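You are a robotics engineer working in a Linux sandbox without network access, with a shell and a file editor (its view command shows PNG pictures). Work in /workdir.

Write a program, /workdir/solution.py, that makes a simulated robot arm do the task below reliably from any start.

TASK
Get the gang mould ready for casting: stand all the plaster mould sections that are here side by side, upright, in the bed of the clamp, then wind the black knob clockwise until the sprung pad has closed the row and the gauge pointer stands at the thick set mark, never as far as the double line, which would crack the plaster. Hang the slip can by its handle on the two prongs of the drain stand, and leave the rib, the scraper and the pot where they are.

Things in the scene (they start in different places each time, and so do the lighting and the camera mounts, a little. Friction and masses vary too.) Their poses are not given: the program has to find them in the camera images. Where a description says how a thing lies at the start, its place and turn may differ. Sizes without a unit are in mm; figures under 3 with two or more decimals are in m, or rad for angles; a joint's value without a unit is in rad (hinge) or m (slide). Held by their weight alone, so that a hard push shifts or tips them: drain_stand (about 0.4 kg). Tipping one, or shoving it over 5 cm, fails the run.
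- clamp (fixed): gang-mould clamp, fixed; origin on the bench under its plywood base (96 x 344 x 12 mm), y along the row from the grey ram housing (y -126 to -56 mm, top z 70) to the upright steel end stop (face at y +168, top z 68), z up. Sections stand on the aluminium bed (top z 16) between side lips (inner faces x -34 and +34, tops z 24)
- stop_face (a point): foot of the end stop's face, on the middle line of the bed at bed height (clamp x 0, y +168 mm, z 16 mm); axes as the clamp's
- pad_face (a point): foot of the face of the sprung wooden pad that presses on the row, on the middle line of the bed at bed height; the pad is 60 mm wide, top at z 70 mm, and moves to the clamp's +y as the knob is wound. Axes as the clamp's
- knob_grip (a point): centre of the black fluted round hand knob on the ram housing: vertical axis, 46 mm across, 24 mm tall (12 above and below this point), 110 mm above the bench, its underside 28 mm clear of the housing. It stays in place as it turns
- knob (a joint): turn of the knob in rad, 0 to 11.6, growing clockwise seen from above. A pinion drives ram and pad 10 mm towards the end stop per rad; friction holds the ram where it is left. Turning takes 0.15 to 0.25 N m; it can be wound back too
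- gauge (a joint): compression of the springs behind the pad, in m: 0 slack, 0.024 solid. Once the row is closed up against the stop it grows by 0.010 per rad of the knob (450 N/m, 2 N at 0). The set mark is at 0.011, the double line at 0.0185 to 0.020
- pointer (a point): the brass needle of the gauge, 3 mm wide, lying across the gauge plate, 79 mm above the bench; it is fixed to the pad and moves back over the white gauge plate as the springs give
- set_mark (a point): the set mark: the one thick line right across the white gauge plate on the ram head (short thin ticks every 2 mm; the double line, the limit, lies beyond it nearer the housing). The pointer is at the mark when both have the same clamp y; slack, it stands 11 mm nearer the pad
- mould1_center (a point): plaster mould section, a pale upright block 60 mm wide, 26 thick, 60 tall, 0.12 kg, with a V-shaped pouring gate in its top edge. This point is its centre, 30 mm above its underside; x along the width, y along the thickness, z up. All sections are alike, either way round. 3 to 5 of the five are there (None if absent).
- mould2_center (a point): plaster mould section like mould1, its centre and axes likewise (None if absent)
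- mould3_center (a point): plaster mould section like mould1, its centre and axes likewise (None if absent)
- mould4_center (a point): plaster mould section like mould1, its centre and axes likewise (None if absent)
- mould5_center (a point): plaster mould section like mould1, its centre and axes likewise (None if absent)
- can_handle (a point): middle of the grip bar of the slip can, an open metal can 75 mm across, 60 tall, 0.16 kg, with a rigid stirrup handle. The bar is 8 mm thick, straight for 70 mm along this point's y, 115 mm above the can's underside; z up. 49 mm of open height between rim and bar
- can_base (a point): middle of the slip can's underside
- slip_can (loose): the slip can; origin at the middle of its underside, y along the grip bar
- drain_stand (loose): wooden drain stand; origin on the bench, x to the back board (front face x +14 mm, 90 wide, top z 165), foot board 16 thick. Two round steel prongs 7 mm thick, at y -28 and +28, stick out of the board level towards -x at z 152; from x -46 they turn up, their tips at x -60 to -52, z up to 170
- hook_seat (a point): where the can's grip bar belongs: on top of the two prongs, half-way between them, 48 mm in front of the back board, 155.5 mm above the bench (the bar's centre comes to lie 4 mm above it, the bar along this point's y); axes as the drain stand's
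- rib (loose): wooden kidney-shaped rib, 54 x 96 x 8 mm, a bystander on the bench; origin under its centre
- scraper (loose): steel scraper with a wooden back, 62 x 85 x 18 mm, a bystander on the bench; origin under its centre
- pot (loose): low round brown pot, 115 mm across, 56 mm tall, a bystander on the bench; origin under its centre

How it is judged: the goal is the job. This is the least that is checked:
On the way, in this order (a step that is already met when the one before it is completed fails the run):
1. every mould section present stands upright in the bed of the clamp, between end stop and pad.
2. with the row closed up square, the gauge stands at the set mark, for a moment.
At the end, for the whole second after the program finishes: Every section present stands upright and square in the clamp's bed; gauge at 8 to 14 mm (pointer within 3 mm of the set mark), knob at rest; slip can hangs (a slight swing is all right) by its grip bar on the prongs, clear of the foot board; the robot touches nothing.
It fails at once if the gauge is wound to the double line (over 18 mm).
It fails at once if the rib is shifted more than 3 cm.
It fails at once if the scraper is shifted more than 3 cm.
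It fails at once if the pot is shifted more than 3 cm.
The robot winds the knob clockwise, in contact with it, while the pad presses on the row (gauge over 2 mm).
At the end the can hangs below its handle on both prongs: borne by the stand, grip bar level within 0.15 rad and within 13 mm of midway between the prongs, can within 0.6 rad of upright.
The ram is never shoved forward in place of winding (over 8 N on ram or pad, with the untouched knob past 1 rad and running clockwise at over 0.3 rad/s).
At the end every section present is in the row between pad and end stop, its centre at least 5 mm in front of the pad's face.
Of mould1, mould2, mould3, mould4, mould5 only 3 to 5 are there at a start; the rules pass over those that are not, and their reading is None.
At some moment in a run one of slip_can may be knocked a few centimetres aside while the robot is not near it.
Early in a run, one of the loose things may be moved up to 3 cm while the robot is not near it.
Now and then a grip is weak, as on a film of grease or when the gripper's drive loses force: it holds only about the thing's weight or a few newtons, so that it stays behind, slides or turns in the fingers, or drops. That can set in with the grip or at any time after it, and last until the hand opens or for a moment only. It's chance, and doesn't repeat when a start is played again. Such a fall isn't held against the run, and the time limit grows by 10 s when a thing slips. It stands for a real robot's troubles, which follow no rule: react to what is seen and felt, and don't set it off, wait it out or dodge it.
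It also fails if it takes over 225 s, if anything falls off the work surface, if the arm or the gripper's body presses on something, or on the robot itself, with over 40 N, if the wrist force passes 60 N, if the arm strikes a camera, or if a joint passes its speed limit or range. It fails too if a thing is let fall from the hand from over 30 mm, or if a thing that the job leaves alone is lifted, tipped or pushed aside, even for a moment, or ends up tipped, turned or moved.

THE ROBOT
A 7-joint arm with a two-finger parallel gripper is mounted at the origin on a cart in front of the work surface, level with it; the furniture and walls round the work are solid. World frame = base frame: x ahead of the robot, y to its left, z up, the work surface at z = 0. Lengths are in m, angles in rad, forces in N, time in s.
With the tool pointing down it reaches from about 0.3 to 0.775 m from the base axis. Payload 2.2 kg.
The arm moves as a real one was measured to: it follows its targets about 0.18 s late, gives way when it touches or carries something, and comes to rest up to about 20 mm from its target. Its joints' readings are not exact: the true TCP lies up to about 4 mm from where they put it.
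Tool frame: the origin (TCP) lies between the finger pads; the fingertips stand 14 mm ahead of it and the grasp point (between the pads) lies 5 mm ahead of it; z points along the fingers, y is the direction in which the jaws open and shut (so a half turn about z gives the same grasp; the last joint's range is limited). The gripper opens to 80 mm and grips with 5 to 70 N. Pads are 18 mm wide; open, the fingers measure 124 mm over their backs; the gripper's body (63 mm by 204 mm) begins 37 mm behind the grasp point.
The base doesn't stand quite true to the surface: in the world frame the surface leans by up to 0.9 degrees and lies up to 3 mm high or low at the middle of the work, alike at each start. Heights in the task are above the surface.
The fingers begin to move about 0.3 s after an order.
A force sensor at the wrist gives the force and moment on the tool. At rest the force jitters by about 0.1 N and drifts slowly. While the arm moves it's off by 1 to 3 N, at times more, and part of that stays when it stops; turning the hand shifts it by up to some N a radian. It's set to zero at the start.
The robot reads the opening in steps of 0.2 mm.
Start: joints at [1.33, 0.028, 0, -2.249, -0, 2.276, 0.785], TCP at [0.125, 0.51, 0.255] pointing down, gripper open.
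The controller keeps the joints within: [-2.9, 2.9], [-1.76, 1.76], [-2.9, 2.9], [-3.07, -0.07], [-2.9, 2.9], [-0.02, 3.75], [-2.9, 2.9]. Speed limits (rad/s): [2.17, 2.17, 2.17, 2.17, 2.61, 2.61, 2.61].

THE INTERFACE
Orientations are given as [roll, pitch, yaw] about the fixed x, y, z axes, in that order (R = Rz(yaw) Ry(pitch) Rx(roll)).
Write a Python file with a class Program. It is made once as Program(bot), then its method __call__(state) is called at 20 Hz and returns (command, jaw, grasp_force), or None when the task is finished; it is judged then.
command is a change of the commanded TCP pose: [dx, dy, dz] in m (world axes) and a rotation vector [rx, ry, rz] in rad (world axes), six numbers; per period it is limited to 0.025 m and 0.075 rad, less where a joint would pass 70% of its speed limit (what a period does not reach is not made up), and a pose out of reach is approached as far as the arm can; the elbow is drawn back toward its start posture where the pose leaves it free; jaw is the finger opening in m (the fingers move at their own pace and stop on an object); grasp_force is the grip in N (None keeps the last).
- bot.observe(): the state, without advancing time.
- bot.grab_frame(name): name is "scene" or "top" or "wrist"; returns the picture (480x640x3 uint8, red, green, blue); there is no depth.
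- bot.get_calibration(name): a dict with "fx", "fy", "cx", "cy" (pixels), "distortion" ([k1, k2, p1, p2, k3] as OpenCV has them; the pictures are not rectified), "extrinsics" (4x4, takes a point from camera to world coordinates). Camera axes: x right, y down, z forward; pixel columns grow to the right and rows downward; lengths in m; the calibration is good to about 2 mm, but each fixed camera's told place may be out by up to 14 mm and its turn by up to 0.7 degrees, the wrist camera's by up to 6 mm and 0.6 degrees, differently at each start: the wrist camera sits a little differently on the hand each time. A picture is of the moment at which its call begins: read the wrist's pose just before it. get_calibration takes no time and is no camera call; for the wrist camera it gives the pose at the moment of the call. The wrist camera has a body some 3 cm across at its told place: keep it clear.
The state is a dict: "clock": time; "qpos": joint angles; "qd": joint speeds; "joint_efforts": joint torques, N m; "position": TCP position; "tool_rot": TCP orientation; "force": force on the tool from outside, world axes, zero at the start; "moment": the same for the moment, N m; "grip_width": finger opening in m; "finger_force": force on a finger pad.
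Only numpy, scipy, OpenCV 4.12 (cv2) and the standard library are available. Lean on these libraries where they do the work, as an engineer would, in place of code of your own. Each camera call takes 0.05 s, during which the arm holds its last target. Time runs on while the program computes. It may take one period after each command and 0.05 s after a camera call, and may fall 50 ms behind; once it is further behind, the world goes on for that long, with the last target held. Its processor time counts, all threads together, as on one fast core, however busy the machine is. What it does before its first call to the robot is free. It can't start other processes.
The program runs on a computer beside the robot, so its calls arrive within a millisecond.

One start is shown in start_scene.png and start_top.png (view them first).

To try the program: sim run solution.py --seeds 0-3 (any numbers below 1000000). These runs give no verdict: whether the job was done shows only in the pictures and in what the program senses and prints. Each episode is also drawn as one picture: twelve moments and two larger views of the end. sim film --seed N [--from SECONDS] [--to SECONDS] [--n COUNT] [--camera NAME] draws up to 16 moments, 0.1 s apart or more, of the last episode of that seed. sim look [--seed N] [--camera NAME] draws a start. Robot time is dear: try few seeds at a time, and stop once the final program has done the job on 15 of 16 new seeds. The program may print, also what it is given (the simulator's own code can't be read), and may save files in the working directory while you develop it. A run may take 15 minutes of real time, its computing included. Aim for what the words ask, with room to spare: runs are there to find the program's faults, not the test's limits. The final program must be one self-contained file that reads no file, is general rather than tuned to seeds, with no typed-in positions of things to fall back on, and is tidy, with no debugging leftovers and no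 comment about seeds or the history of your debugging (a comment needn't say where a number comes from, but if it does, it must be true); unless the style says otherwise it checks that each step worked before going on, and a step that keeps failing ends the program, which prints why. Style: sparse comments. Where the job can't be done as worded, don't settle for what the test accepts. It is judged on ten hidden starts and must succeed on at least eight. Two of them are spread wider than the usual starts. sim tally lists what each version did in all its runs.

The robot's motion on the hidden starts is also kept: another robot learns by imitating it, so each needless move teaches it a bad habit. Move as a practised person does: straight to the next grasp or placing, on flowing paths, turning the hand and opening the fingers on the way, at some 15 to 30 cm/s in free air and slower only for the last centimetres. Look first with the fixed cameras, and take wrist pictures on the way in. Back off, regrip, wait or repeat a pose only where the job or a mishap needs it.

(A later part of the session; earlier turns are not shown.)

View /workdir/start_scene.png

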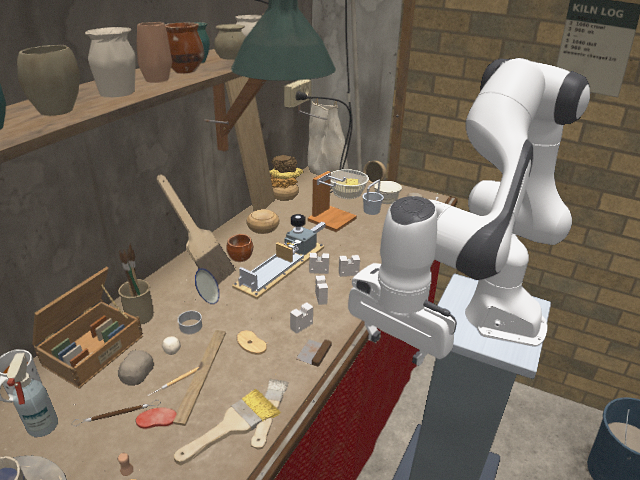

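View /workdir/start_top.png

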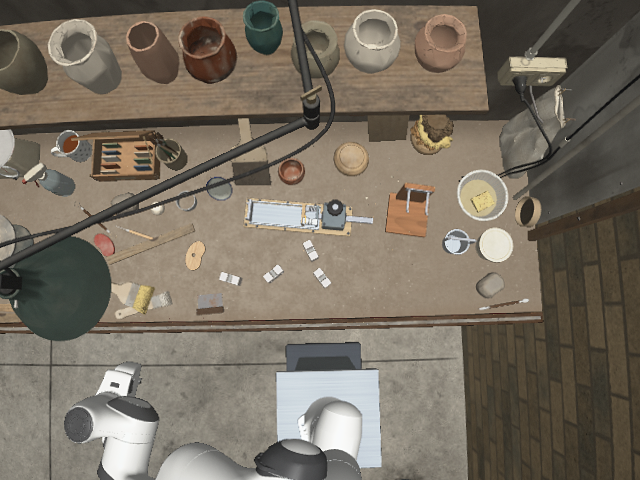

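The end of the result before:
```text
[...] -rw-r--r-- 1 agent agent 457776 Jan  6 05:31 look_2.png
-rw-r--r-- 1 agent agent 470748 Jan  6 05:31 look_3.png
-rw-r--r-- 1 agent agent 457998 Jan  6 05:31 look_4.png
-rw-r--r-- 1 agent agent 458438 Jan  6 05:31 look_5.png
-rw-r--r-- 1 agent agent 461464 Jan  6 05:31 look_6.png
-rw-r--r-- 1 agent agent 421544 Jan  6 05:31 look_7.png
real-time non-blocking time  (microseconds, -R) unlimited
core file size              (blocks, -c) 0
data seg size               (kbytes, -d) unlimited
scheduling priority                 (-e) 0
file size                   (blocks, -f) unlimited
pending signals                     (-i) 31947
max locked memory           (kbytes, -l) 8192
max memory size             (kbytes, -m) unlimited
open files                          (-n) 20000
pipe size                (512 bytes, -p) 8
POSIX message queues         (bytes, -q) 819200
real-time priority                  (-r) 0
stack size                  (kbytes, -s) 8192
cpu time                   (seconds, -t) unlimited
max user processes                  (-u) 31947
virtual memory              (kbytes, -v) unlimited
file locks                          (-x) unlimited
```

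```bash
cd /workdir && cat -n solution.py | sed -n '824,838p;1086,1300p'
```

View /workdir/pics/film_30_4.png

```text
   824	        return True
   825	
   826	    def check_load(self, view, past_hand):
   827	        if self.grasp not in ACROSS_WIDTH + BY_THE_BAR:
   828	            return
   829	        own = View(self.wrist, self.mount)
   830	        own.logs, own.open = view.logs, past_hand
   831	        swing = .05 if self.load is self.can else 1e-4
   832	        T, quality = refine(own, self.load.kind.outline, self.in_hand, np.r_[mm(3, .3, 3), swing, swing / 2, 1e-4], (8, 4, 2))
   833	        self.note('held', own, self.load, T, quality)
   834	        moved = np.linalg.norm(apply(T, self.grasp.T[:3, 3]) - apply(self.gripped, self.grasp.T[:3, 3]))
   835	        self.slid = quality < .25 or moved > 4.5 * MM
   836	        if quality >= .25:
   837	            self.in_hand = T
   838	
  1086	            yield from self.place(section)
  1087	
  1088	    def place(self, section):
  1089	        """Carry the section in low over the side lip, or from above if that way is blocked."""
  1090	        arm, clamp = self.arm, self.clamp
  1091	        turn = 0 if self.grasp is ACROSS_WIDTH[1] else np.pi
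  1092	
  1093	        def slot(x, z, wide):
  1094	            y = self.row_end(len(self.row)) - GAP - THICKNESS / 2
  1095	            spare = y - THICKNESS / 2 - self.pad_y()
  1096	            y -= wide * np.clip((spare - GAP) / 2, 0, .01) + min(spare - GAP, 0) / 2
  1097	            return self.carrying(clamp.T @ pose((x, y, z), (0, 0, turn)))
  1098	
  1099	        points = self.obstacles(section)
  1100	        side = np.sign(self.in_clamp(section)[0, 3])
  1101	        sideways = abs(self.in_clamp(section)[0, 3]) > .06 and all(
  1102	            self.clear(slot(side * x, ENTRY_Z, 1), points, margin) for x, margin in ((.11, .012), (.085, .006)))
  1103	        gate = .11 * side * sideways
  1104	
  1105	        def overlap():
  1106	            inwards = Glide(slot(0, ENTRY_Z, .6) - slot(gate, ENTRY_Z, 1), .16)
  1107	            return next(d for d in (.45, .3, .15, 0) if d == 0 or all(
  1108	                self.clear(arm.planned(arm.end - d + t) + inwards.at(t), points, 4 * MM) for t in np.linspace(0, d, 5)))
  1109	
  1110	        yield from self.fly(lambda: slot(gate, ENTRY_Z, 1), clamp, overlap=overlap if sideways else lambda: .2)
  1111	        for _ in range(2):
  1112	            inwards = arm.glide(slot(0, ENTRY_Z, .6) - arm.goal, .16)
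  1113	            yield from self.until(inwards.end - .15, clamp, lambda: slot(0, ENTRY_Z, .6))
  1114	            if (yield from self.set_down(lambda: slot(0, BED_Z, 0), clamp)):
  1115	                break
  1116	        else:
  1117	            raise Mishap('the section does not go down onto the bed')
  1118	        x, y, _ = (inverse(clamp.T) @ arm.pose @ self.in_hand)[:3, 3]
  1119	        section.T, section.freedom = clamp.T @ pose((x, y, BED_Z), (0, 0, turn)), STANDING
  1120	        self.row.append(section)
  1121	        self.jaw, self.load = OPEN, None
  1122	        width = self.state['grip_width']
  1123	        yield from self.look_from_above()
  1124	        if self.state['grip_width'] < width + MM:
  1125	            yield from self.release(OPEN)
  1126	        arm.play = 0.
  1127	        section.unchecked, section.released, section.misses, section.seen = True, arm.now, 0, arm.now - 1
  1128	
  1129	    def rearrange(self, section):
  1130	        """Tip a fallen section up, or move one that cannot be gripped as needed to an open place."""
  1131	        points = self.obstacles(section)
  1132	        tips = {id(FLAT): TIP_FLAT, id(ON_SIDE): TIP_SIDE}.get(id(section.kind), [])
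  1133	        lifts = ACROSS_FACE if section.kind is FLAT else ACROSS_THICKNESS + ACROSS_WIDTH
  1134	        moves = [(g, axes, ACROSS_WIDTH, points) for g, axes in tips]
  1135	        moves += [(g, np.eye(4), [g for g, _ in tips] or ACROSS_WIDTH, self.obstacles(section, clutter=False))
  1136	                  for g in sorted(lifts, key=lambda g: abs(vector(section.T @ g.T)[3] - self.arm.goal[3]))]
  1137	        places = apply(self.top_error, self.free)
  1138	        places = places[np.argsort(np.linalg.norm(places - section.T[:3, 3], axis=1))][:90]
  1139	        for grasp, axes, following, near in moves:
  1140	            if self.room(section.T @ grasp.T, grasp, near) < 0:
  1141	                continue
  1142	            held = inverse(axes) @ grasp.T
  1143	            straight = vector(section.T @ grasp.T)[3] - vector(held)[3]
  1144	            for place in places:
  1145	                if np.linalg.norm(points[:, :2] - place[:2], axis=1).min() < .06:
  1146	                    continue
  1147	                for turn in np.array([0, 1, -1, 2, -2, 3, -3, 4]) * np.pi / 4:
  1148	                    T = pose(place, (0, 0, straight + turn))
  1149	                    if (self.room(T @ held, grasp, points) >= 8 * MM
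  1150	                            and any(self.room(T @ g.T, g, points) >= 12 * MM for g in following)):
  1151	                        yield from self.shift(section, grasp, axes, T)
  1152	                        return
  1153	        raise Failed('a section lies where it cannot be gripped')
  1154	
  1155	    def shift(self, section, grasp, axes, T):
  1156	        yield from self.pick(section, grasp)
  1157	        tipped = axes[2, 2] < .5
  1158	        if tipped:
  1159	            section.kind, self.in_hand = UPRIGHT, self.in_hand @ axes
  1160	        yield from self.fly(lambda: self.carrying(T) + lift(.012), None, overlap=lambda: .2)
  1161	        yield from self.set_down(lambda: self.carrying(T), None)
  1162	        yield from self.until(self.arm.end + .2)
  1163	        section.T, section.freedom, section.lost = T, STANDING, tipped
  1164	        yield from self.release(grasp.opening)
  1165	
  1166	    # ------------------------------------------------------------ the knob
  1167	
  1168	    def turn_left(self):
  1169	        if self.gauge > 4 * MM:
  1170	            return (SET - self.gauge) / .01
  1171	        return (STOP_Y - len(self.row) * THICKNESS - NEEDLE_TO_PAD - self.mark) / .01
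  1172	
  1173	    def go_to_knob(self):
  1174	        def knob():
  1175	            position = self.clamp.at(*KNOB[:2], 115)
  1176	            return np.r_[position, yaw_range(position)[1] - max(0, -self.turn_left()), 0, 0]
  1177	
  1178	        self.jaw = OPEN
  1179	        yield from self.fly(knob, self.clamp, overlap=lambda: .1)
  1180	        self.at_knob = True
  1181	        for section in self.row:
  1182	            if section.unchecked:
  1183	                section.misses = 3
  1184	                self.check_seat(section, False)
  1185	
  1186	    def wind(self):
  1187	        arm = self.arm
  1188	        self.count_try(self.clamp, 'winding the knob')
  1189	        if not self.at_knob:
  1190	            yield from self.go_to_knob()
  1191	        self.at_knob = False
  1192	        if self.gauge_read < 0:
  1193	            yield from self.check_gauge()
  1194	            return
  1195	        low, high = yaw_range(arm.goal)
  1196	        left = self.turn_left()
  1197	        while abs(left) > .05:
  1198	            stroke = left if left < high - low else min(high - low, left - 2.9)
  1199	            yield from self.grip(46 * MM)
  1200	            arm.play = 3 * MM
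  1201	            turn = arm.glide([0, 0, 0, -stroke, 0, 0], TRAVEL)
  1202	            yield from self.until(turn.end - .05)
  1203	            self.mark += .01 * stroke
  1204	            yield from self.release(OPEN)
  1205	            if stroke == left:
  1206	                break
  1207	            yield from self.until(arm.glide([0, 0, 0, stroke, 0, 0], TRAVEL).end - .1, self.clamp)
  1208	            left = self.turn_left()
  1209	        yield from self.check_gauge()
  1210	
  1211	    def check_gauge(self):
  1212	        arm, clamp = self.arm, self.clamp
  1213	        since = arm.now + .3
  1214	        arm.glide(lift(clamp.at(0, 0, 170)[2] - arm.goal[2]), CLIMB)
  1215	        for back in (90, 45):
  1216	            over = np.r_[clamp.at(-5, self.mark / MM - back, 0), heading(clamp.T) + .6, 0, 0]
  1217	            arm.glide((over - arm.goal) * LEVEL, TRAVEL, .3)
  1218	            while self.gauge_read < since and arm.now < arm.end + .5:
  1219	                self.look(clamp)
  1220	                yield
  1221	            if self.gauge_read >= since:
  1222	                break
  1223	        else:
  1224	            raise Mishap('the gauge cannot be read')
  1225	        if abs(self.gauge - SET) > 2 * MM:
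  1226	            raise Mishap(f'the gauge stands at {self.gauge / MM:.1f} mm')
  1227	        if abs(STOP_Y - self.pad_y() + self.gauge - len(self.row) * THICKNESS) > 5 * MM:
  1228	            raise Failed('the row is not closed up square')
  1229	        self.wound = True
  1230	
  1231	    # ------------------------------------------------------------ the can
  1232	
  1233	    def hang_can(self):
  1234	        arm, can, stand = self.arm, self.can, self.stand
  1235	        self.count_try(can, 'hanging the can')
  1236	        if can.lost:
  1237	            yield from self.search(can)
  1238	            if self.hangs():
  1239	                self.hung = True
  1240	                return
  1241	        room, grasp = self.best_grasp(can.T, BY_THE_BAR, self.obstacles(can, clutter=False), heading(stand.T) + QUARTER)
  1242	        if room < 0:
  1243	            raise Failed('the can stands where it cannot be gripped')
  1244	        yield from self.pick(can, grasp)
  1245	        turn = min((0, np.pi), key=lambda a: abs(self.carrying(stand.T @ pose(turn=(0, 0, a)))[3] - arm.goal[3])
  1246	                   + 9 * (not reachable(stand.T @ pose(mm(-33, 0, 70), (0, 0, a)) @ grasp.T)))
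  1247	
  1248	        def bar_at(x, z):
  1249	            v = vector(stand.T @ pose(mm(x, 0, z - 115), (0, 0, turn)) @ inverse(self.gripped))
  1250	            legs = mm(0, 0, 95)
  1251	            v[:3] -= hand(v)[:3, :3] @ (apply(self.in_hand, legs) - apply(self.gripped, legs))
  1252	            return v
  1253	
  1254	        yield from self.fly(lambda: bar_at(-108, 185), stand, overlap=lambda: .15)
  1255	        inwards = arm.glide(bar_at(-33, 185) - arm.goal, .075)
  1256	        before = stand.T
  1257	        while arm.now < inwards.end - .25:
  1258	            if self.look(stand):
  1259	                if np.linalg.norm(stand.at(-50, 0, 160) - apply(before, mm(-50, 0, 160))) > 7 * MM:
  1260	                    arm.halt()
  1261	                    yield from self.until(arm.glide(bar_at(-130, 185) - arm.goal, .1).end)
  1262	                    raise Mishap('the handle caught on a prong')
  1263	                self.steer(lambda: bar_at(-33, 185))
  1264	            yield
  1265	        yield from self.set_down(lambda: bar_at(-33, 159.5), stand)
  1266	        can.T, can.seen = arm.pose @ self.in_hand, arm.now
  1267	        yield from self.release(.034)
  1268	        can.freedom = LEANING
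  1269	        yield from self.until(arm.glide(lift(.055), CLIMB).end)
  1270	        seen = False
  1271	        while not seen and arm.now < arm.end + .8:
  1272	            seen = self.look(can)
  1273	            yield
  1274	        self.hung = seen and self.hangs()
  1275	        if not self.hung:
  1276	            can.lost = True
  1277	            raise Mishap('the can does not hang on the prongs')
  1278	
  1279	    def hangs(self):
  1280	        T = inverse(self.stand.T) @ self.can.T
  1281	        x, y, z = apply(T, mm(0, 0, 115)) / MM
  1282	        return -52 < x < -10 and abs(y) < 10 and abs(z - 159.5) < 8 and abs(T[2, 1]) < .15
```

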